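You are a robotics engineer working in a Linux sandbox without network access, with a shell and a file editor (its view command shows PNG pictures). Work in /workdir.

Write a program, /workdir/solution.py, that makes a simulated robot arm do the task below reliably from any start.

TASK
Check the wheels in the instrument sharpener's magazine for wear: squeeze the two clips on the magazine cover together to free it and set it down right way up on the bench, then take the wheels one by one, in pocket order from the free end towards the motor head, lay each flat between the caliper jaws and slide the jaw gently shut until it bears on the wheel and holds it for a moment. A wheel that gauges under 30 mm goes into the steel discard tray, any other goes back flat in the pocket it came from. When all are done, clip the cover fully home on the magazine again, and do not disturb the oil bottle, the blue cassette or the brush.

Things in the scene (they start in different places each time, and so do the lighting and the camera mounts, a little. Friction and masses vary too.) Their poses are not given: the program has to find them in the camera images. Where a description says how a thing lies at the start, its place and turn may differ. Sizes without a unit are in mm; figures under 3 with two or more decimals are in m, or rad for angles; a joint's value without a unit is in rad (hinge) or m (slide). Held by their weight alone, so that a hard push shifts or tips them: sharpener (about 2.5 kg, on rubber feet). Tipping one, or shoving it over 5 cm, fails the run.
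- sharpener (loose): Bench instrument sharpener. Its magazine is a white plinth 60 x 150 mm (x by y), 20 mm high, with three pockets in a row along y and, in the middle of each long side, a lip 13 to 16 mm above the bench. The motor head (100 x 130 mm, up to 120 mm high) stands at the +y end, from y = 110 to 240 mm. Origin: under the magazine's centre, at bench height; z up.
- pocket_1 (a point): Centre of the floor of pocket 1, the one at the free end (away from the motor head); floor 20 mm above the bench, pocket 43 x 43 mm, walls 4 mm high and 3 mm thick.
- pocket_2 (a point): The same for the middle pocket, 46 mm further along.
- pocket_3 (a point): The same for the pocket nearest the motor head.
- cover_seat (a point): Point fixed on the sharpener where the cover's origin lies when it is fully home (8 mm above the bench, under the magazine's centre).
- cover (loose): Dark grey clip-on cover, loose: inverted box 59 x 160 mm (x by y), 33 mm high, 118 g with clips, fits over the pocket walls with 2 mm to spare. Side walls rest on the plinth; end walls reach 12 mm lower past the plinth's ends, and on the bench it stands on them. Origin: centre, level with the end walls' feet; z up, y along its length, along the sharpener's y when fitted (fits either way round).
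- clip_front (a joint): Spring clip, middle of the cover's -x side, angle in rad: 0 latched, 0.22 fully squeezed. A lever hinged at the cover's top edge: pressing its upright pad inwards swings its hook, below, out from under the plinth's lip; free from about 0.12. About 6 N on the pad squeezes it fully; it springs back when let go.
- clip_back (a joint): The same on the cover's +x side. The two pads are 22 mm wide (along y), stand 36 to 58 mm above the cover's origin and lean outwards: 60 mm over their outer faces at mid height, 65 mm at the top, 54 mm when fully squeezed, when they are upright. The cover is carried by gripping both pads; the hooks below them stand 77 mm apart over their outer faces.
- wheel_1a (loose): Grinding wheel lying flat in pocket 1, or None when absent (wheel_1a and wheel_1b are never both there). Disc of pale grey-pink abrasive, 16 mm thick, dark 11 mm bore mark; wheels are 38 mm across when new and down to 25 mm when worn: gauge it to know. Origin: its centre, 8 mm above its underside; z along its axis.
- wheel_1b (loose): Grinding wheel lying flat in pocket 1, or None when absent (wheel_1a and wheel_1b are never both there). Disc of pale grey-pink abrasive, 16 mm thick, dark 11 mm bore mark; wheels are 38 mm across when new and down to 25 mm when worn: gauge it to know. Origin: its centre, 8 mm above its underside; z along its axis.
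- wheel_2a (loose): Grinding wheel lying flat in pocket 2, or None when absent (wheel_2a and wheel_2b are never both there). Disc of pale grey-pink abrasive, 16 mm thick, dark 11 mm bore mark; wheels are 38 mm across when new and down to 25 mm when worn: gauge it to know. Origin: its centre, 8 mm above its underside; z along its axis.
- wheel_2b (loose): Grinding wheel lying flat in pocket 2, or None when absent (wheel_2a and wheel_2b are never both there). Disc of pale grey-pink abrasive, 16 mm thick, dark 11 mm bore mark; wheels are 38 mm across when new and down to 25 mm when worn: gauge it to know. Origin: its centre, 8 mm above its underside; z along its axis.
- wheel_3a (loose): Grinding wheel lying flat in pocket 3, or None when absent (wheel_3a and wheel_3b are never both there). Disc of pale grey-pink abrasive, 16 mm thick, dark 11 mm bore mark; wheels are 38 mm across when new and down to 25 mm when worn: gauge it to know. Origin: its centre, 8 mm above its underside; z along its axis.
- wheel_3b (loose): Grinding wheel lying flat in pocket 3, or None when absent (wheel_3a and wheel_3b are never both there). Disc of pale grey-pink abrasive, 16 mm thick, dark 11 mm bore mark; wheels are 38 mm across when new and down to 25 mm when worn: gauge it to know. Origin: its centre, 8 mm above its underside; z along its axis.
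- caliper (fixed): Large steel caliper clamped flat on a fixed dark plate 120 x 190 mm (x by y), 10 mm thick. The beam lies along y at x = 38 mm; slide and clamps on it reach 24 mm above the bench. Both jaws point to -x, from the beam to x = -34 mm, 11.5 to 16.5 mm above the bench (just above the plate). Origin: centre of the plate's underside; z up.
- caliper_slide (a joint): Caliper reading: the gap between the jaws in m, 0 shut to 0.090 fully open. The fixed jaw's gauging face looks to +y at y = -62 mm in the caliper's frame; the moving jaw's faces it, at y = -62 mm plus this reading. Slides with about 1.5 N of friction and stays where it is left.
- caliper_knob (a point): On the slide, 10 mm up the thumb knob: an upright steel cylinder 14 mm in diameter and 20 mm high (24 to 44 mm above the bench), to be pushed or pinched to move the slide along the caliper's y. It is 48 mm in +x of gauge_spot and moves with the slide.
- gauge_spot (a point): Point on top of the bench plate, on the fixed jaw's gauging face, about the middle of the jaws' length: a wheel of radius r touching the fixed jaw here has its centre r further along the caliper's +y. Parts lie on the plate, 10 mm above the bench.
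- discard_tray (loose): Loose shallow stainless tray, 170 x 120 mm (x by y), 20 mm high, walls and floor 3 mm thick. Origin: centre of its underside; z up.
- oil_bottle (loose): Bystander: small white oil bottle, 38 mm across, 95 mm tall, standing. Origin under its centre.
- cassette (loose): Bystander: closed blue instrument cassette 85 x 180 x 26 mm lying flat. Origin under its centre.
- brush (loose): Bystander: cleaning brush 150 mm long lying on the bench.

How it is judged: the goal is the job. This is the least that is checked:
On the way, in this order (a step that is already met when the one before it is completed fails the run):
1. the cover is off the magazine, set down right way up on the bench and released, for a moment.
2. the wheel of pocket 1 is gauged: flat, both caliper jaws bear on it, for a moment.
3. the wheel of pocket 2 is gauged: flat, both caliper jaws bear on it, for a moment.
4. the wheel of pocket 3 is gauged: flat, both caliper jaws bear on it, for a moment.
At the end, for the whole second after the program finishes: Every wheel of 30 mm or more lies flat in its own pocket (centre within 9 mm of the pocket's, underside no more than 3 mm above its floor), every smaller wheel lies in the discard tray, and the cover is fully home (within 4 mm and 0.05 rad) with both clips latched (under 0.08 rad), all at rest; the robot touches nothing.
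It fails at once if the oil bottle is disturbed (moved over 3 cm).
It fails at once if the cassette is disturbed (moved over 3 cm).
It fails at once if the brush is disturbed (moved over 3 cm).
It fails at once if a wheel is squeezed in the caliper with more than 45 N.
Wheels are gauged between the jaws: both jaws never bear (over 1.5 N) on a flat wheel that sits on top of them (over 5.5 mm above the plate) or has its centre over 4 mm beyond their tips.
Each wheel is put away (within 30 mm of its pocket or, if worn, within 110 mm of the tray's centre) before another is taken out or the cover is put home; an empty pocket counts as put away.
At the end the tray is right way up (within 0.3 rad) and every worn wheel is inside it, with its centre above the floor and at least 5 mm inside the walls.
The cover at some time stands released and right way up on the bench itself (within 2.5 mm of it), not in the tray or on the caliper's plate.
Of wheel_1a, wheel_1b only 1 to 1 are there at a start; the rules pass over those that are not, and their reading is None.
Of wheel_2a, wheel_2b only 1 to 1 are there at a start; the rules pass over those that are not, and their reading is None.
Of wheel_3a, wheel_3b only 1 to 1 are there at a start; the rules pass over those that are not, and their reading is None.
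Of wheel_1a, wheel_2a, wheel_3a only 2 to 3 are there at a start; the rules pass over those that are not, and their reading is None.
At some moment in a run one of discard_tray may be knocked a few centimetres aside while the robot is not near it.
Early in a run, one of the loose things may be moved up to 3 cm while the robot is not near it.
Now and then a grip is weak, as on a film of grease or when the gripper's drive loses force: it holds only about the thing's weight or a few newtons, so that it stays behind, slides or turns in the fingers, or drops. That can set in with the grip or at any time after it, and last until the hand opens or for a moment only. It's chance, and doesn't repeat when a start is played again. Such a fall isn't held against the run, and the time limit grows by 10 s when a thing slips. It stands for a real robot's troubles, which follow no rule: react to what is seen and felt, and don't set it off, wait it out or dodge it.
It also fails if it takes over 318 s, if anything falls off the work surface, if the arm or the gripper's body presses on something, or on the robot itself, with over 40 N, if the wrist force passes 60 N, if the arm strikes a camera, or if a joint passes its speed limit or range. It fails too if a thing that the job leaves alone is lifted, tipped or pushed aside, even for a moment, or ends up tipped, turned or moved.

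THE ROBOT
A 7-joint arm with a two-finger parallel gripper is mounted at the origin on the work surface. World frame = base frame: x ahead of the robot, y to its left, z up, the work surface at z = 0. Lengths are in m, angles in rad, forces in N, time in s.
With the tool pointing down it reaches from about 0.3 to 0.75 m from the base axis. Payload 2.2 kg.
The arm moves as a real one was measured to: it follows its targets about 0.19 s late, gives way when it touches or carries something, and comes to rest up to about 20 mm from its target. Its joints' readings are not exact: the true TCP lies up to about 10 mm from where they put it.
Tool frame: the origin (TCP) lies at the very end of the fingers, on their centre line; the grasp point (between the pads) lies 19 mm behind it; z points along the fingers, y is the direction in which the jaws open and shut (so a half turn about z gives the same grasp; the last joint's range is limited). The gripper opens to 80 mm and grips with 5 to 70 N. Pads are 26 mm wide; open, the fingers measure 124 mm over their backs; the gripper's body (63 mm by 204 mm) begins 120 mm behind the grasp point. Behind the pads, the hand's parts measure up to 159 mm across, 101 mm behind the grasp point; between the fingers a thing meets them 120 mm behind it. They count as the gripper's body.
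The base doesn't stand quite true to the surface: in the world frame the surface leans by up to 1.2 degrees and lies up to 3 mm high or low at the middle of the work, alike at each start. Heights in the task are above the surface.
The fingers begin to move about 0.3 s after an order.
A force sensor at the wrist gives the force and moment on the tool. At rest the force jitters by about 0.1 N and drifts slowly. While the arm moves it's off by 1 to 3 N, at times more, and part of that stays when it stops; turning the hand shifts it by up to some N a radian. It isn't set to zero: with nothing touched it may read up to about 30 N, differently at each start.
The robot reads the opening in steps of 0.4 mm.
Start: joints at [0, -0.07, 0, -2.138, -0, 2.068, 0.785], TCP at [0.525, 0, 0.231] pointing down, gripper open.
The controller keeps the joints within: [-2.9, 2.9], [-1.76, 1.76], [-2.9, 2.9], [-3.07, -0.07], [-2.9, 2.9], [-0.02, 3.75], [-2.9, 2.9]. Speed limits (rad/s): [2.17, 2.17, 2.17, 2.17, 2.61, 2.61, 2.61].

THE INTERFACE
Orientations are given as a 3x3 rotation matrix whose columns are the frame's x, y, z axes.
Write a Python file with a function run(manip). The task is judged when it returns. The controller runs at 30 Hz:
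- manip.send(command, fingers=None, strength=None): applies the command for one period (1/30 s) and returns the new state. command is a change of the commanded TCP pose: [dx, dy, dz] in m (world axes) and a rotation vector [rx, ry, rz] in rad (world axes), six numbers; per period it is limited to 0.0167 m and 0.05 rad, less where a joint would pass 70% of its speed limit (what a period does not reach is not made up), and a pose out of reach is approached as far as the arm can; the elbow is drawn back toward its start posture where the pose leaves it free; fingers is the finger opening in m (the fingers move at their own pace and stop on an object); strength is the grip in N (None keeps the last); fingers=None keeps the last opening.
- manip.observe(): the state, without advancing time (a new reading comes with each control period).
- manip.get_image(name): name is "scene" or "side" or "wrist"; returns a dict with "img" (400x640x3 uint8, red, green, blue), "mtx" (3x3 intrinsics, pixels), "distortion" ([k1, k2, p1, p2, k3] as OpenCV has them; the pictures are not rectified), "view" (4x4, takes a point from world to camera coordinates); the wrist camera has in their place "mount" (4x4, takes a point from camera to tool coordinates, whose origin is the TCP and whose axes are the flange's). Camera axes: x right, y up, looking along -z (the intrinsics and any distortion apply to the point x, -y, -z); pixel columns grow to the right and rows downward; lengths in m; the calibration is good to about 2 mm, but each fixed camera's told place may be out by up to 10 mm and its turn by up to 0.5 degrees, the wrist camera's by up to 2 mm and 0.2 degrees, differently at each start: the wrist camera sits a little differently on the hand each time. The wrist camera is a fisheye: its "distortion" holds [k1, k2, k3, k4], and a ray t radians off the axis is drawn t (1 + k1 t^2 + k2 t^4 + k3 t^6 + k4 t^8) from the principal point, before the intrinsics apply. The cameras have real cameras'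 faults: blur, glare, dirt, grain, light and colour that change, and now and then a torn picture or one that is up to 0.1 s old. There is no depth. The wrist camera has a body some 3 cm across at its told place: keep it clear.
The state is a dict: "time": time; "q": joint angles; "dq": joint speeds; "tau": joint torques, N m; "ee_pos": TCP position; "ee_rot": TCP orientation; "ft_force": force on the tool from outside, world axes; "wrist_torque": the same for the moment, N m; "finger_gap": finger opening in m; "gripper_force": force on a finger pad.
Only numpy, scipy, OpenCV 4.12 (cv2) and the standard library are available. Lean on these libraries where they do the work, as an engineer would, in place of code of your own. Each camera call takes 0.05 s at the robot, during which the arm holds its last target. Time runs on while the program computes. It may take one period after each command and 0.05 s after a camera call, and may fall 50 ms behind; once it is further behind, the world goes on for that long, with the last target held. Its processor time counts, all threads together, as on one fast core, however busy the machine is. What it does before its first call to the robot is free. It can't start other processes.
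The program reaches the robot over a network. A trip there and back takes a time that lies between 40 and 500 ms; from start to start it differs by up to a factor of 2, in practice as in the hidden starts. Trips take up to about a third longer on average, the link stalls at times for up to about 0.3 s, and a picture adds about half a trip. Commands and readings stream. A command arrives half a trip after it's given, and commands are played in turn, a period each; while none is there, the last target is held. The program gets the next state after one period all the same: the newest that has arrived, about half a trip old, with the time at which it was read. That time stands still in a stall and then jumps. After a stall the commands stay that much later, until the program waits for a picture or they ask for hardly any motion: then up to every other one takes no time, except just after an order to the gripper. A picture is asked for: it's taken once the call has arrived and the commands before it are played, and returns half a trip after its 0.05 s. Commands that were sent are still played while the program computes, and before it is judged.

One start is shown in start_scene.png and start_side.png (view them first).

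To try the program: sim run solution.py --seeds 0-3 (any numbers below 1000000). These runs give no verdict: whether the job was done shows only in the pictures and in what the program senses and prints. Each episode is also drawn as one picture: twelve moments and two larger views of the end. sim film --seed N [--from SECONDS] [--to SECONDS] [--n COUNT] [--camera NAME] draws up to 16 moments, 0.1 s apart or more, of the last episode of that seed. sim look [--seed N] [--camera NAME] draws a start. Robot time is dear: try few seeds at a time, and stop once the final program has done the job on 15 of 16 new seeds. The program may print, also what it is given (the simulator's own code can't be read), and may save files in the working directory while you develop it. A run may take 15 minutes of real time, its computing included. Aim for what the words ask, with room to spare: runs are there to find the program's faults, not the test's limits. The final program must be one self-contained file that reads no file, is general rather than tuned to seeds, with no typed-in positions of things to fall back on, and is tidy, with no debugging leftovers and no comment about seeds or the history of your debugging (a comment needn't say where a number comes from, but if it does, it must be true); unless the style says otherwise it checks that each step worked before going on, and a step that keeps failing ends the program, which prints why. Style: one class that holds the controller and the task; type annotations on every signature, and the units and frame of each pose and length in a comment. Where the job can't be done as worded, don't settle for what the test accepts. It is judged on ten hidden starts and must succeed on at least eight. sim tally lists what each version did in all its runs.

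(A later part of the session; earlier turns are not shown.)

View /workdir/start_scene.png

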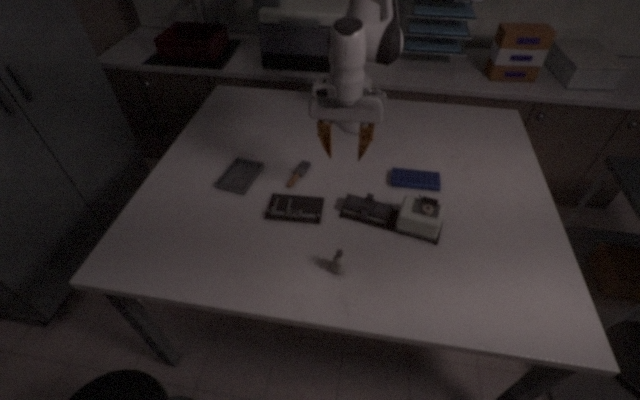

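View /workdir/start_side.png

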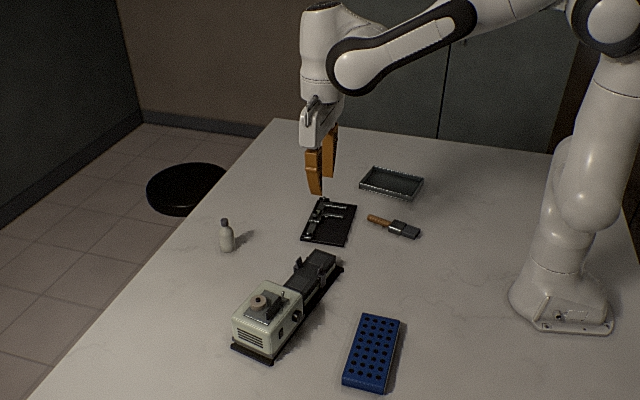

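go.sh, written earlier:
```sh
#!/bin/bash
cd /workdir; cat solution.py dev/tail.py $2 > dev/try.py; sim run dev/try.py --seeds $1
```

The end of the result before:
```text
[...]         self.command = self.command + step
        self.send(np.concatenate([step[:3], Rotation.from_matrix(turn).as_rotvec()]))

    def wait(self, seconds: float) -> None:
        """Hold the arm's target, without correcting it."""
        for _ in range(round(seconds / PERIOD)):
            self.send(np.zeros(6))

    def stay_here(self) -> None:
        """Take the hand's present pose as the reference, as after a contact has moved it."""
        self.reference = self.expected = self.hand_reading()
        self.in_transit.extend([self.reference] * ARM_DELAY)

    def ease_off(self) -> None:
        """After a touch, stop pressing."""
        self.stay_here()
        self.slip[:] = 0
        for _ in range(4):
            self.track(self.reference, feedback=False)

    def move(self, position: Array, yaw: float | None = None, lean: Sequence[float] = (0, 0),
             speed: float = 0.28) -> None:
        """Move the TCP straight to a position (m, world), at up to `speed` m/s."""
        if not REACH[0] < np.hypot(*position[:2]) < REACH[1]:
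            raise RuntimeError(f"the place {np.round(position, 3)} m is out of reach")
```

```bash
cd /workdir; sed -n 288,495p solution.py
```

```bash
cd /workdir; sed -n 760,1130p solution.py
```

```bash
cd /workdir; sed -n 1130,1530p solution.py
```

```bash
cd /workdir; cat dev/go.sh; cat dev/t11.py; cat dev/inject2.py; ls dev dev/logs; sim tally | tail -20
```

```text

    The result has `step` m per pixel and reaches `half` pixels each way; x runs along its rows.
    """
    grid = np.array([[step, 0, -half[0] * step], [0, step, -half[1] * step], [0, 0, z], [0, 0, 1]])
    homography = PINHOLE @ (np.linalg.inv(view.camera) @ matrix(pose))[:3] @ grid
    return cv2.warpPerspective(image, homography, tuple(int(n) for n in 2 * half + 1),
                               flags=cv2.INTER_LINEAR | cv2.WARP_INVERSE_MAP)


def search(view: View, shape: Shape, guess: Array, span: Sequence[float], turns: Sequence[float],
           step: float, avoid: Sequence[tuple[Array, float]] = ()) -> Fit:
    """Try a shape on a grid of poses and return the one whose edges match best.

    The grid reaches `span` (m, along the guess's x and y) from the guess in steps of `step` (m),
    at each of `turns` (rad). `avoid` lists circles (centre and radius, m, world) to leave out.
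    """
    some = slice(None, None, 1 + len(shape.point) // 110)
    points = (shape.point + guess[6] * shape.shift)[some]
    half = np.round(np.array(span) / step).astype(int)
    margin = int(np.linalg.norm(points[:, :2], axis=1).max() / step) + 3
    pixels_per_step = step * PINHOLE[0, 0] / (view.camera[2, 3] - guess[2])
    tone = cv2.GaussianBlur(np.log(view.tone), (0, 0), 0.5 * pixels_per_step)
    slopes = {}
    for z in np.unique(points[:, 2]):
        flat = flatten(view, tone, guess, z, half + margin, step)
        clear = cv2.erode(flatten(view, view.clear, guess, z, half + margin, step), None)
        slope = np.array([cv2.Sobel(flat, -1, 1, 0), cv2.Sobel(flat, -1, 0, 1)]) / 8
        slopes[z] = slope * (clear / (np.hypot(*slope) + FAINT_EDGE))
    width, height = 2 * half + 1
    xs, ys = np.meshgrid(*(np.arange(-n, n + 1) * step for n in half))
    places = apply(matrix(guess), np.dstack([xs, ys, np.zeros_like(xs)]))
    barred = np.zeros((height, width), np.float32)
    for centre, radius in avoid:
        barred[np.linalg.norm(places[..., :2] - centre[:2], axis=2) < radius] = -np.inf
    best = Fit(guess, 0.0, 0.0)
    for turn in turns:
        spin = cv2.Rodrigues(turn * UP)[0].T
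        cells = np.round(points @ spin / step).astype(int) + margin
        total = barred.copy()
        for (x, y, _), (tx, ty, _), z, sign in zip(cells, (shape.along[some] @ spin).tolist(),
                                                   points[:, 2], shape.sign[some].tolist()):
            dx, dy = slopes[z][:, y:y + height, x:x + width]
            inward = tx * dy - ty * dx
            total += sign * inward if sign else np.abs(inward)
        cell = np.unravel_index(np.argmax(total), total.shape)
        score = float(total[cell]) / len(points)
        if score > best.score:
            pose = np.array([*places[cell], *guess[3:5], guess[5] + turn, guess[6]])
            best = Fit(pose, score, score)
    return best


def visible(view: View, shape: Shape, pose: Array) -> Array:
    """Which of a shape's samples are in the picture and not hidden by the hand or the thing."""
    points = shape.point + pose[6] * shape.shift
    pixels = project(view.camera, apply(matrix(pose), points)).astype(np.float32)
    shown = cv2.remap(view.clear, pixels[None], None, cv2.INTER_NEAREST)[0] > 0
    start = points + 1.2 * MM * UP
    ray = to_local_mm(pose, view.camera[:3, 3]) * MM - start + 1e-9
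    for box in shape.solids:
        crossings = (limits_of(box, pose[6])[:, None] - start) / ray
        shown &= np.maximum(crossings.min(0).max(1), 0) > crossings.max(0).min(1)
    return shown


def find_edges(view: View, pixels: Array, along: Array, sign: Array,
               reach: float) -> tuple[Array, Array]:
    """Offset (px, inwards) and relative slope of the best edge near each pixel; 0 for none."""
    offsets = np.arange(-reach - 1, reach + 1.25, 0.5)
    across = pixels[:, None] + offsets[:, None] * (along[:, ::-1] * [1, -1])[:, None]
    profile = sum(cv2.remap(view.tone, (across + side * along[:, None]).astype(np.float32), None,
                            cv2.INTER_LINEAR) for side in (-1.5, 0, 1.5)) / 3
    slope = (profile[:, 2:] - profile[:, :-2]) / (profile.mean(1, keepdims=True) + 1)
    slope = np.where(sign[:, None] == 0, np.abs(slope), sign[:, None] * slope)
    peaks = (slope[:, 1:-1] >= slope[:, :-2]) & (slope[:, 1:-1] > slope[:, 2:])
    nearness = np.exp(-0.7 * (offsets[2:-2] / reach) ** 2)
    merit = np.sqrt(np.maximum(slope[:, 1:-1], 0)) * nearness * peaks
    column, row = merit.argmax(1), np.arange(len(slope))
    before, peak, after = (slope[row, column + k] for k in range(3))
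    between = 0.25 * (before - after) / np.minimum(before - 2 * peak + after, -1e-6)
    found = peaks[row, column] & (peak > view.noise)
    return np.where(found, offsets[column + 2] + between, 0), peak * found


def refine(view: View, shape: Shape, start: Array, slack: Sequence[float],
           reach: float = 6.0) -> Fit:
    """Move a shape onto the picture's edges, which lie within `reach` px of it at the start.

    `slack` is how far each entry of the pose may be out. The score is the share of the edges
    along x, or of those along y if that is less, that were found where the shape ends up.
    """
    pose, stiffness = start.copy(), 1 / np.maximum(slack, 1e-7) ** 2
    for window in (reach, 0.7 * reach, 3.0, 2.5, 2.5):
        shown = visible(view, shape, pose)
        if shown.sum() < 8:
            return Fit(start, 0.0, 0.0)
        point, along, shift, sign, wall = (part[shown] for part in shape[:5])

        def pixels_at(trial: Array, offset: Array | float = 0.0) -> Array:
            return project(view.camera, apply(matrix(trial), point + trial[6] * shift + offset))

        pixels = pixels_at(pose)
        tangent = pixels_at(pose, along * MM) - pixels
        tangent /= np.linalg.norm(tangent, axis=1, keepdims=True)
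        inward = tangent[:, ::-1] * [1, -1]
        # Where a wall faces the camera, the edge seen may be its top or its foot.
        wall_px = ((pixels - pixels_at(pose, -np.outer(wall, UP))) * inward).sum(1)
        trust = 1 / (1 + (np.maximum(wall_px, 0) / 1.2) ** 2)
        offset, strength = find_edges(view, pixels, tangent, sign, window)
        slopes = np.array([((pixels_at(pose + 1e-5 * axis) - pixels) * inward).sum(1) / 1e-5
                           for axis in np.eye(7)])
        change = np.zeros(7)
        for _ in range(6):
            miss = offset - change @ slopes
            weighted = slopes * (strength > 0) * trust / (1 + (3 * miss / window) ** 2) ** 2
            change = np.linalg.solve(weighted @ slopes.T + np.diag(stiffness),
                                     weighted @ offset + stiffness * (start - pose))
        pose += change
    hit = (strength > 0) & (np.abs(offset - change @ slopes) < 1.0)
    lengthwise = np.abs(along[:, 1]) > np.abs(along[:, 0])
    score = min((trust * hit)[group].sum() / (trust[group].sum() + 1)
                for group in (lengthwise, ~lengthwise))
    return Fit(pose, score, np.average(hit * strength / (strength + FAINT_EDGE), weights=trust))


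def match(view: View, shape: Shape, guess: Array, span: float,
          slack: Sequence[float] = LEVEL) -> Fit:
    """Fit a shape that lies within `span` (m) of a guess, turned by up to 5 rad per m of span."""
    step = max(2 * MM, span / 25)
    turns = np.arange(-5 * span, 5.01 * span, 20 * step)
    shown = visible(view._replace(clear=np.ones_like(view.clear)), shape, guess)
    outline = Shape(*(part[shown] for part in shape[:5]), shape.solids) if shown.any() else shape
    found = search(view, outline, guess, (span, span), turns - turns.mean(), step).pose
    # Where edges run close together, the grid may have paired them wrongly.
    fits = [refine(view, shape, found + step * np.array([x, y, 0, 0, 0, 0, 0]), slack)
            for x, y in ((0, 0), (1, 0), (-1, 0), (0, 1), (0, -1))]
    return max(fits, key=lambda fit: fit.contrast + 0.2 * fit.score)


def match_bore(view: View, guess: Array, span: float) -> Fit:
    """Fit a wheel, by its bore mark, at the height of a guess and within `span` (m) of it."""
    coarse = search(view, BORE, guess, (span, span), [0], 0.8 * MM)
    fit = refine(view, BORE, coarse.pose, SIDEWAYS, 3)
    return fit if coarse.score > 0.4 else fit._replace(score=0.0)


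def spot(view: View, shape: Shape, turn: float) -> Fit:
    """Search the bench under a view from high up for a shape turned by up to `turn` (rad)."""
    below = level_pose(view.camera[:3, 3] * (1, 1, 0) - (0.07, 0, 0))
    coarse = search(view, shape, below, (0.22, 0.4), np.arange(-turn, turn, 0.08), 5 * MM)
    return search(view, shape, coarse.pose, (0.012, 0.012), np.arange(-3, 4) * 0.03, 4 * MM)


def spot_flat_wheel(view: View, guess: Array, span: Sequence[float],
                    avoid: Sequence[tuple[Array, float]]) -> Array | None:
    """The pose of a flat wheel within `span` (m) of a guess, if there is one; see `search`."""
    light = np.median(view.colour[view.clear > 0][::50], axis=0) + 1
    for _ in range(5):
        coarse = search(view, WHEEL, guess, span, [0], 1.5 * MM, avoid)
        fit = match_bore(view, coarse.pose, 0.003)
        face = project(view.camera, apply(matrix(fit.pose), ring(9, 8, 0)[:, :3]))
        red, _, blue = (cv2.remap(view.colour, face[None].astype(np.float32), None,
                                  cv2.INTER_LINEAR)[0] / light).T
        even_and_pale = np.percentile(red, 15) > max(0.35, 0.7 * np.percentile(red, 85))
        if fit.score > GOOD_FIT and even_and_pale and np.median(red - 0.95 * blue) > 0:
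            return fit.pose
        avoid = [*avoid, (coarse.pose, 0.012)]
    return None


def spot_standing_wheel(view: View, things: Sequence[tuple[Shape, Array]], guess: Array,
                        span: Sequence[float], avoid: Sequence[tuple[Array, float]] = ()) -> Fit:
    """Fit a wheel on its rim, which hides its bore mark; see `search`.

    On one of the posed `things` it shows by its pink tint, on the bench by its outline.
    """
    colour = np.log(cv2.GaussianBlur(view.colour.astype(np.float32), (0, 0), 2) + 10)
    red, green, blue = cv2.split(colour - np.median(colour[view.clear > 0][::50], axis=0))
    pink = red - green - 0.7 * np.abs(green - blue - 0.01) + 0.2 * np.minimum(red + 0.7, 0)
    wood = cv2.dilate(np.uint8((red - blue > 0.25) & (red > -0.5)), np.ones((17, 17)))
    view = view._replace(clear=view.clear & ~wood)
    tinted = view._replace(tone=np.exp(20 * np.clip(pink, -0.025, 0.05)))
    bench = without(view, things)._replace(tone=np.maximum(view.tone, 0.7 * np.median(view.tone)))
    bench = bench._replace(tone=(bench.tone / 255) ** 3,
                           clear=bench.clear & ~cv2.dilate(np.uint8(pink < -0.04), np.ones((9, 9))))
    outline = STANDING_WHEEL._replace(sign=0 * STANDING_WHEEL.sign)
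    best, turns = Fit(guess, 0.0, 0.0), np.arange(0, np.pi, 0.26)
    for seen, shape in ((tinted, STANDING_WHEEL), (bench, outline)):
        tried = list(avoid)
        for _ in range(4):
            start = search(seen, shape, guess, span, turns, 1.5 * MM, tried).pose
            tried.append((start, 0.005))
            fit = refine(view, outline, start, (0.003, 0.003, 0, 0, 0, 0.2, 0.001), 4)
            inside = project(view.camera, apply(matrix(fit.pose), ring(5, 10, 0)[:, :3]))
            pale, tint = (cv2.remap(image, inside[None].astype(np.float32), None, cv2.INTER_LINEAR)
                          for image in (red, pink))
            if (pale.min() > -0.7 and np.median(tint) > -0.015 and fit.contrast > best.contrast
                    and fit.score > 0.5 and visible(view, outline, fit.pose).mean() > 0.8):
                best = fit
    return best


def map_edges(views: Sequence[View], origin: Array, z: float, half: Array, step: float) -> Array:
    """Which cells of a grid that `flatten` makes have a strong edge in some view.

    Above the bench, an edge counts only if every view of the place has one near it.
    """
    marked, bare = np.zeros((2, *(2 * half[::-1] + 1)), bool)
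```

```text
            raise RuntimeError(f"the place {np.round(position, 3)} m is out of reach")
        start = self.reference
        change = np.array([*position[:3], *(base_axes(position) @ self.lean + lean),
                           start[5] if yaw is None else yaw]) - start
        distance = np.linalg.norm(change[:3])
        cruise = max(distance / speed, abs(change[5]) / 1.25, np.linalg.norm(change[3:5]) / 0.3)
        ramp = np.clip(np.sqrt(distance / 0.25) + abs(change[5]), 0.15, 0.5)
        ticks = np.arange(1, round((max(cruise, ramp) + ramp) / PERIOD) + 1)
        pace = np.minimum(np.minimum(ticks, ticks[::-1]), ramp / PERIOD)
        for share in np.cumsum(pace) / pace.sum():
            self.track(start + share * change)

    def settle(self, tolerance: float = 2 * MM, timeout: float = 1.8) -> None:
        """Servo until the hand is at rest within `tolerance` (m) of the reference."""
        recent: deque[Array] = deque(maxlen=4)
        for _ in range(round(timeout / PERIOD)):
            self.track(self.reference)
            if self.fresh:
                # Angles count as the distances they make at the ends of a held thing.
                recent.append((self.hand_reading() - self.reference) * [1, 1, 0.6, 0.03, 0.03, 0.1])
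            if (len(recent) == 4 and np.linalg.norm(recent[-1]) < tolerance
                    and np.linalg.norm(recent[-1] - recent[0]) < 0.4 * MM):
                return

    def resting_force(self) -> Array:
        """The force reading (N, world axes) over the last few periods."""
        return np.median(self.forces, axis=0)

    def feel(self, position: Array, speed: float, limit: float, feedback: bool = True) -> bool:
        """Move from rest towards a position (m, world); stop and return True at `limit` N."""
        baseline, start = self.resting_force(), self.reference
        change = np.concatenate([position[:3] - start[:3], np.zeros(3)])
        distance = max(np.linalg.norm(change), 0.1 * MM)
        count = max(1, round(distance / speed / PERIOD))
        for tick in range(1, count + 13):
            self.track(start + change * min(1, tick / count), feedback)
            force = (self.forces[-1] + self.forces[-2]) / 2 - baseline
            if -force @ change[:3] / distance > limit:
                return True
        return False

    def rise(self, height: float) -> None:
        """Go straight up to a height (m, world), if the TCP is below it."""
        if self.reference[2] < height - 2 * MM:
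            lean = self.reference[3:5] - base_axes(self.reference) @ self.lean
            self.move(np.array([*self.reference[:2], height]), lean=lean)

    def travel(self, position: Array, yaw: float) -> None:
        """Go to a position (m, world) and come to rest; long ways lead over everything."""
        far = np.hypot(*(position[:2] - self.reference[:2])) > 0.11
        if far or abs(yaw - self.reference[5]) > 0.6:
            way = np.linspace(self.reference[:2], position[:2], 30)
            head = to_world(self.poses["sharpener"], (0, 180, 0))[:2]
            over_head = np.linalg.norm(way - head, axis=1).min() < 0.125
            height = self.bench() + TRAVEL_HEIGHT + 0.045 * over_head
            self.rise(height - 8 * MM)
            self.move(np.array([*position[:2], max(height, position[2])]), yaw)
        else:
            self.rise(position[2] - 10 * MM)
        if np.linalg.norm(position[:3] - self.reference[:3]) > 0.1 * MM:
            self.move(position, yaw)
        self.settle(3 * MM)

    def set_fingers(self, opening: float, strength: float) -> float:
        """Move the fingers with the arm held, wait until they stop and return their gap (m)."""
        self.opening, self.strength = opening, strength
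        start, gaps = self.state["time"], deque(maxlen=4)
        first_gap = self.state["finger_gap"]
        while self.state["time"] < start + 2:
            self.send(np.zeros(6))
            gap = self.state["finger_gap"]
            if self.fresh and abs(gap - first_gap) > MM:
                gaps.append(gap)
            if abs(gap - opening) < 1.5 * MM or (len(gaps) == 4 and np.ptp(gaps) < 0.5 * MM):
                break
        return self.state["finger_gap"]

    def grip(self, strength: float) -> float:
        """Close the fingers, start watching the grip and return the width (m) of what they hold."""
        self.held_gap, self.lost_at = None, None
        self.held_gap = self.set_fingers(0.0, strength)
        self.stay_here()
        return self.held_gap + FINGER_GIVE

    def release(self, opening: float) -> None:
        """Open the fingers to `opening` (m) where the hand is."""
        self.held_gap = None
        self.set_fingers(opening, self.strength)
        self.stay_here()

    # ----- Seeing -----

    def look(self) -> View:
        """Take a wrist picture; again if the hand moved meanwhile, as a picture may be old."""
        for _ in range(4):
            before = self.tcp()
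            picture = self.manip.get_image("wrist")
            self.state = self.manip.observe()
            if np.linalg.norm(self.tcp() - before) < 0.8 * MM:
                break
        return make_view(picture, self.maps, self.tool(), self.mount, self.state["finger_gap"])

    def learn_lean(self, view: View, shape: Shape, pose: Array) -> View:
        """Refine the lean error from a thing that stands level; return the view corrected."""
        fit = refine(view, shape, pose, LEANING)
        if fit.score < 0.7:
            return view
        before = self.tool()
        self.lean_count += 1
        self.lean += base_axes(self.tcp()).T @ fit.pose[3:5] / min(self.lean_count, 3)
        return view._replace(camera=self.tool() @ np.linalg.inv(before) @ view.camera)

    def locate(self, name: str, shape: Shape | None = None, span: float = 0.016,
               learn: bool = False, may_rise: bool = True) -> View:
        """Update the pose of a level thing, expected within `span` (m), from a new picture.

        With `learn` the picture also serves to refine the lean error. If the thing is not made
        out, the hand `may_rise` for a wider view.
        """
        shape = shape or SHAPES[name]
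        for attempt in range(TRIES):
            if attempt > 1 and may_rise:
                self.rise(self.tcp()[2] + 0.04)
                self.settle()
            view = self.look()
            guess = level_pose(self.poses[name], *self.poses[name][5:])
            in_hand = [] if self.held_gap is None else [(WHEEL, level_pose(self.tcp()))]
            fit = match(without(view, in_hand), shape, guess, span + 0.02 * attempt,
                        LEANING if learn else LEVEL)
            if learn:
                view = self.learn_lean(view, shape, fit.pose)
                fit = match(view, shape, level_pose(fit.pose, *fit.pose[5:]), 0.01)
            if fit.score > GOOD_FIT:
                self.poses[name] = level_pose(fit.pose, *fit.pose[5:])
                return view
        raise RuntimeError(f"cannot make out the {name}")

    def locate_tray(self) -> View:
        """Update the tray's place and turn from a new picture; it may have been knocked aside."""
        for attempt in range(TRIES):
            if attempt > 0:
                self.rise(self.tcp()[2] + 0.04)
                self.settle()
            view = self.look()
            span = 0.08 + 0.02 * attempt
            rest = without(view, [thing for thing in self.things() if thing[0] is not TRAY])
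            fit = search(rest, TRAY, self.poses["tray"], (span, span),
                         np.arange(-6 * span, 6.01 * span, 0.04), 3 * MM)
            if fit.score > 0.38 - 0.03 * attempt:
                self.poses["tray"] = fit.pose
                return view
        raise RuntimeError("cannot make out the tray")

    def survey(self) -> None:
        """Look the bench over from above; find the things on it and room for the cover."""
        views = []
        for position in SURVEY_POSITIONS:
            self.move(np.array(position), 0.0, speed=0.35)
            self.settle(10 * MM)
            views.append(self.look())
        things: list[tuple[Shape, Array]] = []
        for name, shape, turn in (("caliper", PLATE, 1.2), ("sharpener", CLOSED_SHARPENER, 1.2),
                                  ("cassette", CASSETTE, np.pi / 2), ("tray", TRAY, np.pi / 2)):
            fit = max((spot(without(view, things), shape, turn) for view in views),
                      key=lambda candidate: candidate.score)
            if fit.score < 0.35:
                raise RuntimeError(f"cannot find the {name}")
            self.poses[name] = fit.pose
            things.append((shape, fit.pose))
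            self.say(f"{name} at {np.round(fit.pose[:2], 3)} m, turned {fit.pose[5]:.2f} rad")
        self.parking, low_way = plan_parking(views, things, self.poses["sharpener"])
        self.carry_height = COVER_LOW if low_way else COVER_HIGH

    def hand_yaw(self, name: str) -> float:
        """The hand's yaw (rad) for work at a thing.

        The fingers close across the magazine and across the caliper's beam, with the camera over
        the motor head and over the fixed jaw.
        """
        if name == "sharpener":
            return reachable_yaw(self.poses[name], self.poses[name][5] + np.pi / 2)
        return reachable_yaw(self.poses[name], self.poses["caliper"][5] - np.pi / 2)

    # ----- The cover -----

    def seat(self, lift: float = 0.0) -> Array:
        """The cover's pose when it is `lift` (m) above home."""
        sharpener = self.poses["sharpener"]
        return level_pose(to_world(sharpener, (0, 0, 8)) + lift * UP, sharpener[5])

    def find_cover(self) -> View:
        """Hover over the cover, wherever it was left or has fallen, and update its pose."""
        self.opening = 0.08
        for attempt in range(TRIES):
            guess = self.poses["cover"]
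            yaw = self.hand_yaw("sharpener")
            yaw = reachable_yaw(guess, yaw + wrap(guess[5] + np.pi / 2 - yaw, np.pi))
            height = max(guess[2] + 0.105, self.bench() + 0.105 + 0.04 * attempt)
            self.travel(np.array([*guess[:2], height]) - 0.01 * heading(yaw), yaw)
            view = self.look()
            fit = match(view, COVER, guess, 0.016, LEANING)
            if fit.score < 0.7:
                starts = [search(view, COVER, level_pose([*guess[:2], self.bench() + z], guess[5]),
                                 (0.12, 0.12), np.arange(-0.8, 0.81, 0.08), 4 * MM).pose
                          for z in (0, 0.015, 0.03)]
                fits = [refine(view, COVER, refine(view, COVER, start, ASKEW, reach).pose, ASKEW)
                        for start in starts for reach in (8, 16)]
                fit = max([fit, *fits], key=lambda candidate: candidate.score)
            if fit.score > GOOD_FIT:
                self.poses["cover"] = fit.pose
                if np.hypot(*(fit.pose[:2] - self.tcp()[:2])) < 0.035:
                    return view
        raise RuntimeError("cannot find the cover right way up")

    def grip_cover(self) -> bool:
        """Squeeze the clips of the cover, just seen from above, and lift it clear."""
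        cover = self.poses["cover"]
        yaw = self.reference[5] + wrap(cover[5] + np.pi / 2 - self.reference[5], np.pi)
        self.move(to_world(cover, (0, 0, 66)), yaw, cover[3:5])
        self.settle(1.5 * MM)
        if self.feel(to_world(cover, COVER_GRIP_MM), 0.04, 6):
            self.say("the fingers met something above the clips")
            self.ease_off()
            return False
        self.settle(1.5 * MM, 0.5)
        width = self.grip(30)
        if not 0.049 < width < 0.0565:
            self.say(f"the clips are not squeezed: they measure {width / MM:.1f} mm")
        elif self.feel(self.tcp() + 0.018 * UP, 0.035, 10):
            self.say("the cover does not come free")
            self.ease_off()
        elif self.lost_at is not None:
            self.say("the cover stayed behind")
        else:
            self.lift_cover()
            return True
        self.release(0.08)
        return False

    def lift_cover(self) -> None:
        """Raise the cover, which is in the hand, to the height at which it is carried."""
        self.rise(self.bench() + self.carry_height + COVER_GRIP_MM[2] * MM)
        self.settle()

    def see_held_cover(self, view: View) -> Array | None:
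        """The pose of the cover if it sits properly in the hand, else None."""
        hand = pose_of(self.tool() @ FLIP, self.reference[5])
        guess = np.array([*to_world(hand, -np.array(COVER_GRIP_MM)), *hand[3:5],
                          hand[5] - np.pi / 2, 0])
        fit = refine(view, COVER, guess, (0.003, 0.003, 0.004, 0.05, 0.05, 0.02, 0), 10)
        offset_mm = to_local_mm(guess, fit.pose)
        if (self.lost_at is not None or fit.score < GOOD_FIT or abs(offset_mm[2]) > 7
                or np.hypot(*(fit.pose[3:5] - hand[3:5])) > 0.1
                or self.state["finger_gap"] > 0.056):
            return None
        return fit.pose

    def carry_cover(self, held: Array, target: Array) -> None:
        """Move the hand so that the cover, just seen at pose `held`, comes to pose `target`."""
        target = level_pose(target, held[5] + wrap(target[5] - held[5], np.pi))
        hand = pose_of(matrix(target) @ np.linalg.inv(matrix(held)) @ self.tool() @ FLIP,
                       self.reference[5])
        self.move(hand[:3], hand[5], hand[3:5], speed=0.15)

    def let_go_of_cover(self, meant: Array) -> None:
        """Open the hand, and note the cover at the pose `meant` or below where it was lost."""
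        if self.lost_at is not None:
            self.say("the cover slipped out of the fingers")
            meant = level_pose([*self.lost_at[:2], self.bench()], meant[5])
        self.poses["cover"] = meant
        self.release(0.08)

    def park_cover(self) -> None:
        """Stand the cover, which is in the hand, on the bench."""
        held = self.see_held_cover(self.look())
        if held is not None:
            centred = self.tool()
            self.carry_cover(held, self.parking + [0, 0, self.carry_height, 0, 0, 0, 0])
            # The fingers centre the cover, so what it seems off centre is the camera's error.
            self.mount[1, 3] -= apply(np.linalg.inv(centred), held[:3])[1]
            self.move(self.reference[:3] - (self.carry_height - 0.02) * UP)
        elif self.lost_at is None:
            self.say("the cover has shifted in the fingers")
            self.rise(self.tcp()[2] + 0.02)
            self.move(np.array([*self.parking[:2], self.reference[2]]), self.hand_yaw("sharpener"),
                      speed=0.1)
        if self.lost_at is None:
            self.settle(3 * MM)
            self.feel(np.array([*self.reference[:2], self.parking[2] + 0.022]), 0.02, 3.5)
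            self.ease_off()
        self.let_go_of_cover(self.parking)

    def seat_cover(self) -> None:
        """Lower the cover, which is in the hand, over the magazine and let its clips go."""
        for lift in (self.carry_height - 0.008, 0.020, 0.019, 0.019, 0.019, 0.019):
            view = self.look()
            held = self.see_held_cover(view)
            if held is None:
                self.lift_cover()
                self.park_cover()
                return
            if np.linalg.norm(held[:3] - self.seat()[:3]) < 0.03:
                self.poses["sharpener"] = self.see_base(view, held)
                ends = to_local_mm(self.seat(), to_world(held, [(0, -80, 0), (0, 80, 0)]))
                if np.abs(ends[:, 0]).max() < 0.8 and abs(ends[:, 1].sum()) < 1.6:
                    break
            self.carry_cover(held, self.seat(lift))
            self.settle(0.8 * MM)
        self.feel(self.reference[:3] - 0.028 * UP, 0.016, 4)
        self.ease_off()
        self.let_go_of_cover(self.seat())

    def see_base(self, view: View, cover: Array) -> Array:
        """The sharpener's pose by what a view shows of it past the cover, which is at a pose."""
        fit = match(without(view, [(COVER, cover)]), SHARPENER_BASE, self.poses["sharpener"], 0.003,
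                    (0.003, 0.003, 0.0003, 0, 0, 0.02, 0))
        return fit.pose if fit.score > GOOD_FIT else self.poses["sharpener"]

    def cover_is_home(self, view: View) -> bool:
        """Whether the cover, just seen in a view, is on its seat with both clips sprung back."""
        cover = self.poses["cover"]
        if np.linalg.norm(cover[:3] - self.seat()[:3]) > 0.006:
            return False
        offset_mm = to_local_mm(self.see_base(view, cover), cover) - (0, 0, 8)
        pressed_mm = [refine(view, CLIP, cover + [0, 0, 0, 0, 0, turn, 1.5 * MM],
                             (0,) * 6 + (0.003,), 5).pose[6] / MM for turn in (0, np.pi)]
        self.say(f"the cover is {np.round(offset_mm, 1)} mm from home, "
                 f"its clips are pressed in by {np.round(pressed_mm, 1)} mm")
        return bool(np.abs(offset_mm).max() < 2.8 and max(pressed_mm) < 1.4)

    def take_cover_off(self) -> None:
        """Unclip the cover and stand it on the bench."""
        self.opening = 0.08
        self.travel(to_world(self.poses["sharpener"], (0, -10, 120)), self.hand_yaw("sharpener"))
        self.locate("sharpener", CLOSED_SHARPENER, 0.04, learn=True)
        self.poses["cover"], self.parking[2] = self.seat(), self.bench()
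        for _ in range(TRIES + 1):
            self.find_cover()
            offset = self.poses["cover"] - self.parking
            if (np.hypot(*offset[:2]) < 0.02 and abs(offset[2]) < 0.018
                    and np.hypot(*offset[3:5]) < 0.06):
                self.say("the cover stands on the bench")
                return
            if self.grip_cover():
                self.park_cover()
        raise RuntimeError("cannot get the cover off the magazine and onto the bench")

    def put_cover_on(self) -> None:
        """Clip the cover home on the magazine."""
        for _ in range(TRIES + 1):
            if self.cover_is_home(self.find_cover()):
                return
            if self.grip_cover():
                self.seat_cover()
        raise RuntimeError("cannot clip the cover home")

    # ----- The caliper -----

    def read_caliper(self, learn: bool = False) -> tuple[float, View]:
        """Update the caliper's pose from a new picture; return its reading (m) and the picture."""
        for _ in range(TRIES):
            view = self.locate("caliper", learn=learn, may_rise=self.held_gap is None)
            pose = self.poses["caliper"].copy()
            slide = search(view, SLIDE, level_pose(to_world(pose, (0, 45, 0)), pose[5]),
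                           (0, 0.046), [0], MM)
            pose[6] = to_local_mm(pose, slide.pose)[1] * MM
            fit = refine(view, CALIPER, pose, LEVEL[:6] + (0.003,))
            if fit.score > GOOD_FIT and slide.score > 0.2:
                self.poses["caliper"] = level_pose(fit.pose, *fit.pose[5:])
                return fit.pose[6], view
        raise RuntimeError("cannot read the caliper")
```

```text
        raise RuntimeError("cannot read the caliper")

    def knob(self, height_mm: float) -> Array:
        """World position (m) on the thumb knob's axis, at a height above the bench."""
        caliper = self.poses["caliper"]
        return to_world(caliper, (38, caliper[6] / MM - 22, height_mm))

    def pinch_knob(self) -> None:
        """Take the thumb knob between the fingertips."""
        for _ in range(TRIES):
            self.opening = 0.03
            self.travel(self.knob(72) - 0.015 * heading(self.hand_yaw("caliper")),
                        self.hand_yaw("caliper"))
            self.read_caliper(learn=True)
            self.move(self.knob(50), self.hand_yaw("caliper"))
            self.settle()
            if self.feel(self.knob(31), 0.04, 6):
                self.ease_off()
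            elif 0.010 < self.grip(20) < 0.019:
                return
            self.say("the fingers missed the knob")
            self.release(0.03)
        raise RuntimeError("cannot pinch the caliper's knob")

    def push_slide(self, reading: float, speed: float, limit: float) -> bool:
        """With the knob pinched, slide towards a reading (m); True if stopped by `limit` N."""
        caliper = self.poses["caliper"]
        way = (reading - caliper[6]) * heading(caliper[5] + np.pi / 2)
        return self.feel(self.tcp() + way, speed, limit, feedback=False)

    def open_jaw(self) -> None:
        """Slide the jaw open far enough for any wheel, and let go of the knob."""
        for _ in range(TRIES):
            if self.held_gap is None:
                self.pinch_knob()
            if self.push_slide(JAW_OPEN, 0.04, 25):
                self.ease_off()
            self.release(0.03)
            self.rise(self.knob(60)[2])
            self.settle(4 * MM)
            if self.read_caliper()[0] > JAW_OPEN_ENOUGH:
                return
            self.say("the jaw did not come open")
        raise RuntimeError("cannot open the caliper")

    def shut_jaw(self) -> float | None:
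        """Slide the jaw gently onto the wheel; return the reading (m) if it held the wheel."""
        self.pinch_knob()
        self.wait(0.2)
        baseline = self.resting_force()
        self.push_slide(0.003, 0.016, 6.5)
        self.wait(1.2)
        reading, view = self.read_caliper()
        caliper = self.poses["caliper"]
        force = (self.resting_force() - baseline) @ heading(caliper[5] + np.pi / 2)
        self.ease_off()
        between = level_pose(to_world(caliper, (-10, reading / MM / 2 - 62, 18)), 0, reading / 2)
        wheel = match_bore(view, between, 0.014)
        off_centre_mm = to_local_mm(caliper, wheel.pose)[1] - to_local_mm(caliper, between)[1]
        if (force < 5 or self.lost_at is not None or not 0.023 < reading < 0.040
                or wheel.score < GOOD_FIT or abs(off_centre_mm) > 1.5):
            self.say(f"the jaws do not hold the wheel: {force:.1f} N at {reading / MM:.1f} mm")
            return None
        self.say(f"the jaw is pushed on the wheel with {force:.1f} N at {reading / MM:.1f} mm")
        self.wheel, self.wheel_place = wheel.pose, self.place_of("caliper", wheel.pose)
        return reading

    # ----- The wheels -----

    def position_of(self, place: Place) -> Array:
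        """World position (m) of a place."""
        return to_world(self.poses[place.thing], place.spot_mm)

    def place_of(self, name: str, pose: Array) -> Place:
        """The place on a thing where a pose lies."""
        return Place(name, tuple(to_local_mm(self.poses[name], pose)))

    def things(self) -> list[tuple[Shape, Array]]:
        """The shapes and poses of all that is known, but for the wheel that is being checked."""
        return ([(SHAPES[name], pose) for name, pose in self.poses.items()]
                + [(WHEEL, level_pose(self.position_of(place))) for place in self.other_wheels])

    def support(self, position: Array) -> float:
        """Height (m, world) of the known thing, or else the bench, at a position's x and y."""
        height = height_under(self.things(), position[None])[0]
        return height if np.isfinite(height) else self.bench()

    def nearest_other(self, position: Array) -> float:
        """Distance (m) from a position (m, world) to the nearest of the other wheels."""
        return min((np.linalg.norm(self.position_of(place) - position[:3])
                    for place in self.other_wheels), default=np.inf)

    def look_at_place(self, place: Place) -> View:
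        """Hover over a place and update the pose of the thing it is on."""
        yaw = self.hand_yaw(place.thing)
        if place.thing == "tray":  # with the camera over its middle
            self.travel(self.poses["tray"][:3] + (TRAVEL_HEIGHT + 0.01) * UP - 0.05 * heading(yaw),
                        yaw)
            return self.locate_tray()
        self.travel(self.position_of(place) + HOVER * UP, yaw)
        return self.locate(place.thing)

    def see_wheel(self, view: View, place: Place) -> Array | None:
        """The pose of a wheel that a view shows at a place, if there is one."""
        fit = match_bore(view, level_pose(self.position_of(place), 0, self.wheel[6]), 0.014)
        return fit.pose if fit.score > GOOD_FIT else None

    def take_stock(self) -> None:
        """Note which pockets hold a wheel; one that seems empty gets a second look."""
        self.opening = 2 * NEW_RADIUS + 0.014
        view = self.look_at_place(POCKETS[0])
        self.other_wheels = [pocket for pocket in POCKETS
                             if self.see_wheel(view, pocket) is not None
                             or self.see_wheel(self.look_at_place(pocket), pocket) is not None]

    def find_wheel(self) -> None:
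        """Hover over the wheel that is being checked and update its pose."""
        self.opening = 2 * self.wheel[6] + 0.014
        if self.wheel_place is not None:
            for _ in range(2):
                seen = self.see_wheel(self.look_at_place(self.wheel_place), self.wheel_place)
                if seen is not None:
                    self.wheel = seen
                    return
            self.say("the wheel is not where it was left")
            self.wheel[:3], self.wheel_place = self.position_of(self.wheel_place), None
        self.hunt_wheel()

    def hunt_wheel(self) -> None:
        """Look for a wheel that has gone astray, round where it was last, and fix its pose."""
        self.rise(self.bench() + 0.14)
        self.opening = 0.08
        yaw = reachable_yaw(self.wheel, self.reference[5])
        ahead, centre = heading(yaw), np.array([*self.wheel[:2], self.bench()])
        aside = np.cross(UP, ahead)
        span = (0.14, 0.2)  # m, ahead and aside: what one view covers each way
        for x, y in ((0, 0), (-0.14, 0), (0.14, 0), (0, 0.22), (0, -0.22), (-0.17, -0.22),
                     (-0.17, 0.22), (0.17, 0.22), (0.17, -0.22)):
            over = within_reach(centre + (x - 0.05) * ahead + y * aside) + 0.19 * UP
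            self.travel(over, reachable_yaw(over, yaw))
            view = without(self.look(), [(MOTOR_HEAD, self.poses["sharpener"])])
            guess = level_pose(over + 0.05 * ahead - 0.175 * UP, yaw, self.wheel[6])
            eye = view.camera[:3, 3]
            others = [eye + (other - eye) * (guess[2] - eye[2]) / (other[2] - eye[2])
                      for other in map(self.position_of, self.other_wheels)]
            flat = spot_flat_wheel(view, guess, span, [(other, 0.015) for other in others])
            if flat is not None and self.fix_flat_wheel(flat, yaw):
                return
            standing = spot_standing_wheel(view, self.things(), guess, span,
                                           [(other, 0.022) for other in others])
            if standing.contrast > 0.33 and self.fix_standing_wheel(standing.pose, yaw):
                return
        raise RuntimeError("cannot find the wheel anywhere near where it fell")

    def accept_stray(self, pose: Array, on_rim: bool) -> bool:
        """Take a wheel found at a pose for the stray one, unless it is one of the others."""
        if np.linalg.norm(pose[:2] - self.poses["tray"][:2]) < 0.11:
            self.look_at_place(TRAY_PLACES[0])
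        if not -0.004 < pose[2] - self.bench() < 0.075 or self.nearest_other(pose) < 0.015:
            return False
        self.say(f"found the wheel {'upright' if on_rim else 'flat'} at {np.round(pose[:3], 3)} m")
        self.wheel, self.on_rim = pose, on_rim
        return True

    def fix_standing_wheel(self, guess: Array, yaw: float) -> bool:
        """Find the pose of what seems a wheel on its rim by viewing it from straight above."""
        yaw = reachable_yaw(guess, yaw)
        over = np.array([*guess[:2], self.bench() + 0.135]) - 0.045 * heading(yaw)
        self.travel(within_reach(over), yaw)
        view = self.look()
        guess[2] = guess[6] + self.support(guess)
        fit = spot_standing_wheel(view, self.things(), guess, (0.02, 0.02))
        return fit.contrast > 0.42 and self.accept_stray(fit.pose, True)

    def fix_flat_wheel(self, guess: Array, yaw: float) -> bool:
        """Find the height of a wheel seen near a pose by viewing it from two sides."""
        yaw, sightings = reachable_yaw(guess, yaw), []
        for back in (0.11, 0.0):
            over = np.array([*guess[:2], self.bench() + 0.135]) - back * heading(yaw)
            self.travel(within_reach(over), yaw)
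            view = self.look()
            fit = match_bore(view, guess, 0.018)
            if fit.score < GOOD_FIT:
                return False
            guess = fit.pose
            sightings.append((view.camera[:3, 3], to_world(guess, (0, 0, 8))))
        centre = triangulate(sightings) - 0.008 * UP
        # If it rests on what is known to lie under it, that gives the better height.
        resting = self.support(centre) + 0.008
        if abs(centre[2] - resting) < 0.008:
            centre[2] = resting
        return self.accept_stray(level_pose(centre, 0, guess[6]), False)

    def free_yaw(self, misses: int) -> float:
        """The hand yaw (rad) with most room at a stray wheel; after `misses`, the next best."""
        things = self.things()
        gap_mm, tip_mm = self.wheel[6] / MM + 6, 8 - WHEEL_GRIP_DEPTH / MM
        hand_mm = [(x, side * (gap_mm + y), tip_mm + back) for side in (-1, 1)
                   for x in (-15, -7, 0, 7, 15) for y, back in [(-4, 0), *FINGER_PROFILE_MM[:6]]]
        camera_mm = (FLIP @ self.mount)[:3, 3] / MM
        hand_mm += [camera_mm + (x, y, tip_mm - 20) for x in (-20, 20) for y in (-20, 20)]

        def crowding(yaw: float) -> float:
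            points = to_world(level_pose(self.wheel, yaw), hand_mm)
            blocked = np.maximum(height_under(things, points) + MM - points[:, 2], 0).sum()
            return blocked + 0.1 * MM * abs(yaw - self.reference[5])

        yaws = [reachable_yaw(self.wheel, self.reference[5] + turn)
                for turn in np.arange(-4, 4) * np.pi / 8]
        return sorted(yaws, key=crowding)[max(0, 2 * misses - 2) % len(yaws)]

    def pick_wheel(self, misses: int) -> bool:
        """Take the wheel, just seen from above, by its rim and lift it, after some misses."""
        self.opening = 2 * self.wheel[6] + 0.014
        if self.on_rim:
            yaw = self.reference[5] + wrap(self.wheel[5] - self.reference[5], np.pi)
            self.travel(self.wheel[:3] + 0.06 * UP, reachable_yaw(self.wheel, yaw))
        elif self.wheel_place is None:
            self.travel(self.wheel[:3] + 0.06 * UP, self.free_yaw(misses))
            fit = match_bore(self.look(), self.wheel, 0.012)
            if fit.score < GOOD_FIT:
                return False
            self.wheel = fit.pose
        top = self.wheel[:3] + (self.wheel[6] if self.on_rim else 0.008) * UP
        depth = WHEEL_GRIP_DEPTH + self.on_rim * (self.wheel[6] - 0.002)
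        if self.wheel_place is not None and self.wheel_place.thing == "caliper":
            # A small wheel is taken a little off centre, to keep the pads off the fixed jaw.
            clear_mm = FINGER_HALF_WIDTH_MM + 2.5 - 62 - to_local_mm(self.poses["caliper"], top)[1]
            top += np.clip(clear_mm, 0, 3) * MM * heading(self.poses["caliper"][5] + np.pi / 2)
        self.move(top + 0.007 * UP)
        self.settle()
        if self.feel(top - depth * UP, 0.03, 5):
            self.ease_off()
            if self.tcp()[2] > top[2] - depth / 2:
                self.say("the fingers met something beside the wheel")
                self.wheel_place = None
                return False
        self.settle(1.2 * MM, 0.5)
        width = self.grip(20)
        if not (0.014 if self.on_rim else 0.020) < width < 0.044:
            self.say(f"the fingers closed to {width / MM:.1f} mm, which is no wheel")
            self.release(0.054)
            self.wheel_place = None
            return False
        self.grip_height = self.wheel[2] - self.tcp()[2]
        self.wheel[6] = np.clip(width / 2 + MM, 0.0125, self.wheel[6])
        self.move(self.reference[:3] + 0.022 * UP, speed=0.08)
        self.wait(0.2)
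        return True

    def aim_wheel(self, view: View, place: Place) -> Array:
        """The TCP position (m, world) that puts the held wheel on a place, both just seen."""
        held = level_pose(self.tcp() + self.grip_height * UP)
        fit = match_bore(view, held, 0.012)
        centre = fit.pose[:3] if fit.score > GOOD_FIT else held[:3]
        return self.tcp() + self.position_of(place) - centre

    def lower_wheel(self, place: Place) -> bool:
        """Carry the held wheel down onto a place; True if nothing stopped it short of there."""
        in_tray = place.thing == "tray"
        down = self.aim_wheel(self.look_at_place(place), place)
        if self.lost_at is not None:
            return False
        self.move(down + (0.024 if in_tray else 0.013) * UP)
        self.settle(2.5 * MM)
        if place in POCKETS:  # a new wheel fits with little to spare
            down = self.aim_wheel(self.locate("sharpener"), place)
            self.move(down + 0.011 * UP)
            self.settle(0.9 * MM)
        touched = self.feel(down - (0.015 if in_tray else 0.004) * UP, 0.018, 3.5)
        self.ease_off()
        short = self.tcp()[2] - down[2]
        if in_tray and touched and all(other.thing != "tray" for other in self.other_wheels):
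            # The empty tray's floor gives its height, which pictures of bright steel do not.
            self.poses["tray"][2] += short
            return True
        return short < EARLY_TOUCH[place.thing]

    def let_go_of_wheel(self, place: Place | None) -> None:
        """Open the hand, and note the wheel at a place, or as astray if it is at none."""
        self.wheel_place, self.on_rim = place, False
        self.wheel[:3] = self.tcp()
        if self.lost_at is not None:
            self.say("the wheel slipped out of the fingers")
            self.wheel_place, self.wheel[:3] = None, self.lost_at
        self.release(self.held_gap + 0.015)

    def lay_wheel(self, places: Sequence[Place]) -> None:
        """Lay the held wheel on the first of some places where it comes all the way down."""
        for place in places:
            if self.lost_at is None and self.lower_wheel(place):
                self.let_go_of_wheel(place)
                return
        if self.lost_at is None:
            self.say("the wheel did not come all the way down")
        self.let_go_of_wheel(None)

    def tip_wheel(self) -> None:
        """Set a wheel that is held upright down on the caliper's plate aslant, to fall flat."""
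        caliper = self.poses["caliper"]
        plate = to_world(caliper, (-22, 62, 10))  # its bare part, beyond the moving jaw
        yaw = reachable_yaw(plate, caliper[5] + np.pi / 2)
        self.travel(plate + 0.07 * UP, yaw)
        if self.lost_at is None:
            self.move(plate + 0.035 * UP, lean=TIPPING_LEAN * heading(yaw - np.pi / 2)[:2])
            self.settle(5 * MM)
            self.feel(plate, 0.02, 3.5)
            self.ease_off()
        self.let_go_of_wheel(None)
        self.rise(self.tcp()[2] + 0.05)
        self.move(self.reference[:3] + 0.03 * UP)

    def lies_well(self, place: Place) -> bool:
        """Whether the wheel, as just seen, lies at a place, clear of the walls or jaws there."""
        spot_mm = to_local_mm(self.poses[place.thing], self.wheel)
        if place.thing == "tray":
            return bool(np.all(np.abs(spot_mm) < (76, 51, 21)))
        room_mm = min(22 - self.wheel[6] / MM, 5) if place in POCKETS else 4
        return self.wheel_place == place and np.abs(spot_mm - place.spot_mm).max() < room_mm

    def transfer_wheel(self, places: Sequence[Place]) -> None:
        """Move the wheel that is being checked to one of some places; see that it lies there."""
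        misses = 0
        for _ in range(TRIES + 2):
            self.find_wheel()
            if self.lies_well(places[0]):
                return
            if not self.pick_wheel(misses):
                misses += 1
            elif self.on_rim:
                self.tip_wheel()
            else:
                self.lay_wheel(places)
        raise RuntimeError(f"cannot lay the wheel flat on the {places[0].thing}")

    def gauge_wheel(self) -> float:
        """Take the wheel that is being checked to the caliper and return its diameter (m).

        After every second failure to shut the jaw on it, the wheel is laid afresh.
        """
        for attempt in range(TRIES):
            if self.wheel_place != GAUGE_PLACE:
                self.transfer_wheel([GAUGE_PLACE])
            reading = self.shut_jaw()
            self.open_jaw()
            if reading is not None:
                return reading
            if attempt % 2:
                self.wheel_place = None
        raise RuntimeError("cannot get both jaws to bear on the wheel")

    def check_wheel(self, number: int) -> None:
        """Gauge the wheel of a pocket (1 to 3) and put it away."""
        pocket = POCKETS[number - 1]
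        if pocket not in self.other_wheels:
            self.say(f"pocket {number} is empty")
            return
        self.other_wheels.remove(pocket)
        self.wheel = level_pose(self.position_of(pocket), 0, NEW_RADIUS)
        self.wheel_place, self.on_rim = pocket, False
        diameter = self.gauge_wheel()
        places = [pocket]
        if diameter < WORN_BELOW:
            places = sorted(TRAY_PLACES, reverse=True,
                            key=lambda place: self.nearest_other(self.position_of(place)))
        self.transfer_wheel(places)
        away = self.place_of(places[0].thing, self.wheel)
        self.other_wheels.append(away)
        self.say(f"wheel {number} gauged {diameter / MM:.1f} mm and is put away in the "
                 f"{away.thing}, at {np.round(away.spot_mm[:2], 1)} mm in its frame")

    def do_job(self) -> None:
        """The whole job."""
        self.survey()
        self.travel(to_world(self.poses["caliper"], (10, 30, 120)), self.hand_yaw("caliper"))
        self.locate("caliper", span=0.035, learn=True)
        if self.read_caliper()[0] < JAW_OPEN_ENOUGH:
            self.open_jaw()
        self.take_cover_off()
        self.take_stock()
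        for number in (1, 2, 3):
            self.check_wheel(number)
        self.put_cover_on()
        self.say("done")


def run(manip: Any) -> None:
    """Do the wheel check; if a step keeps failing, stop and say why."""
    job = WheelCheck(manip)
    try:
        job.do_job()
    except RuntimeError as failure:
        job.say(f"stopped: {failure}")
```

```text
#!/bin/bash
cd /workdir; cat solution.py dev/tail.py $2 > dev/try.py; sim run dev/try.py --seeds $1
from show import *
ims=[]
for n in sys.argv[1:]:
  L=load(n)
  for i,p in enumerate(L['pics']):
    v,f=view(L,i);c=[x for x in f if x[1]=='COVER']
    if c and p[3].startswith('find_cover'):
        cv=max(c,key=lambda x:x[-1] if len(x)>6 else x[4])[3]
        fs=[S.refine(v,S.CLIP,cv+[0,0,0,0,0,t,1.5e-3],(0,)*6+(0.003,),5) for t in (0,np.pi)]
        print(n,i,[(round(x.pose[6]*1e3,1),round(x.score,2)) for x in fs])
        u=S.project(v.camera,S.to_world(cv,(0,0,50)));x,y=(u*3).astype(int)
        ims.append(overlay(S,v,[(S.CLIP,x.pose) for x in fs],crop=False,k=3)[y-110:y+110,x-320:x+320])
cv2.imwrite('m1.png',tile(ims[:18],3))

_I = dict(rng=None, gap=None, at=None, n=0, until=-1, last=False)
P_WHEEL, P_COVER, MAXN = 0.0, 0.7, 3
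def _INJECT(job, fingers, strength):
    if _I['rng'] is None: _I['rng'] = np.random.default_rng(int(abs(job.mount[0, 3]) * 1e9) % 100000 + 1)
    t = job.state['time']
    if job.held_gap is None: _I['gap'] = _I['at'] = None; _I['until'] = -1
    elif _I['gap'] is None:
        _I['gap'] = g = job.held_gap
        p = P_COVER if g > 0.045 else P_WHEEL if g > 0.017 else 0
        if _I['rng'].random() < p and _I['n'] < MAXN: _I['at'] = t + _I['rng'].uniform(0.8, 6.0)
    if _I['at'] is not None and t > _I['at']:
        _I['at'] = None; _I['until'] = t + 0.55; _I['n'] += 1
        print(f"{t:5.1f} s  INJECT drop gap {_I['gap']:.3f} at {job.tcp()}")
    if t < _I['until']: return min(0.08, _I['gap'] + (0.018 if _I['gap'] > 0.045 else 0.007)), strength
    return fingers, strength
WheelCheck.check_wheel = lambda self, n: None; WheelCheck.open_jaw = lambda self: None
dev:
armsim.py
bundle.py
common.py
ctl.py
dv.py
ed.py
ends.py
fric.py
go.sh
inject.py
inject2.py
logs
m1.png
m2.png
osc.py
p1_vision.py
p2_task.py
pay.py
probe1.pkl
probe1.py
probe2.pkl
probe2.py
reg.py
show.py
sol_v28.py
sol_v5.py
srch.py
stand.py
sysid.py
sysid2.py
sysid3.py
sysid4.py
t1.py
t10.py
t11.py
t12.py
t13.py
t14.py
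t15.py
t16.py
t17.py
t18.py
t19.py
t2.py
t20.py
t21.py
t22.py
t3.py
t4.py
t5.py
t6.py
t7.py
t8.py
t9.py
tail.py
tr.py
try.py
tunable.py
tune.py
vis0.py

dev/logs:
000_32ab.pkl
001_32ab.pkl
002_32ab.pkl
003_279f.pkl
004_279f.pkl
005_8f4c.pkl
006_4a09.pkl
007_eda7.pkl
008_faa1.pkl
009_4a09.pkl
010_8f4c.pkl
011_faa1.pkl
012_23f1.pkl
013_none
014_23f1.pkl
015_23f1.pkl
016_23f1.pkl
017_25a3.pkl
018_1c1b.pkl
019_6f5a.pkl
020_08e9.pkl
021_08e9.pkl
versions 1-6: 6 runs
version 7, dev/try.py: 1 runs, on seeds 2; peak wrist force 8 N, highest fall 0 mm, largest shift of a thing to be left alone 0 mm
version 8, dev/try.py: 3 runs, on seeds 3-5; peak wrist force 8 N, highest fall 0 mm, largest shift of a thing to be left alone 0 mm
version 9, dev/try.py: 3 runs, on seeds 4-6; peak wrist force 8 N, highest fall 80 mm, largest shift of a thing to be left alone 0 mm
version 10, dev/try.py: 3 runs, on seeds 6-8; peak wrist force 8 N, highest fall 78 mm, largest shift of a thing to be left alone 2 mm
version 11, dev/try.py: 1 runs, on seeds 8; peak wrist force 8 N, highest fall 12 mm, largest shift of a thing to be left alone 0 mm
version 12, dev/try.py: 1 runs, on seeds 8; peak wrist force 5 N, highest fall 0 mm, largest shift of a thing to be left alone 0 mm
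version 13, dev/try.py: 1 runs, on seeds 8; peak wrist force 5 N, highest fall 1 mm, largest shift of a thing to be left alone 0 mm
version 14, dev/try.py: 3 runs, on seeds 9-11; peak wrist force 5 N, highest fall 44 mm, largest shift of a thing to be left alone 0 mm
version 15, dev/try.py: 1 runs, on seeds 0; peak wrist force 1 N, highest fall 0 mm, largest shift of a thing to be left alone 0 mm
version 16, dev/try.py: 1 runs, on seeds 0; peak wrist force 9 N, highest fall 0 mm, largest shift of a thing to be left alone 0 mm
version 17, solution.py: 4 runs, on seeds 100-103; peak wrist force 8 N, highest fall 0 mm, largest shift of a thing to be left alone 0 mm
version 18, solution.py as it stands: 8 runs, on seeds 200-207; peak wrist force 10 N, highest fall 0 mm, largest shift of a thing to be left alone 20 mm
```

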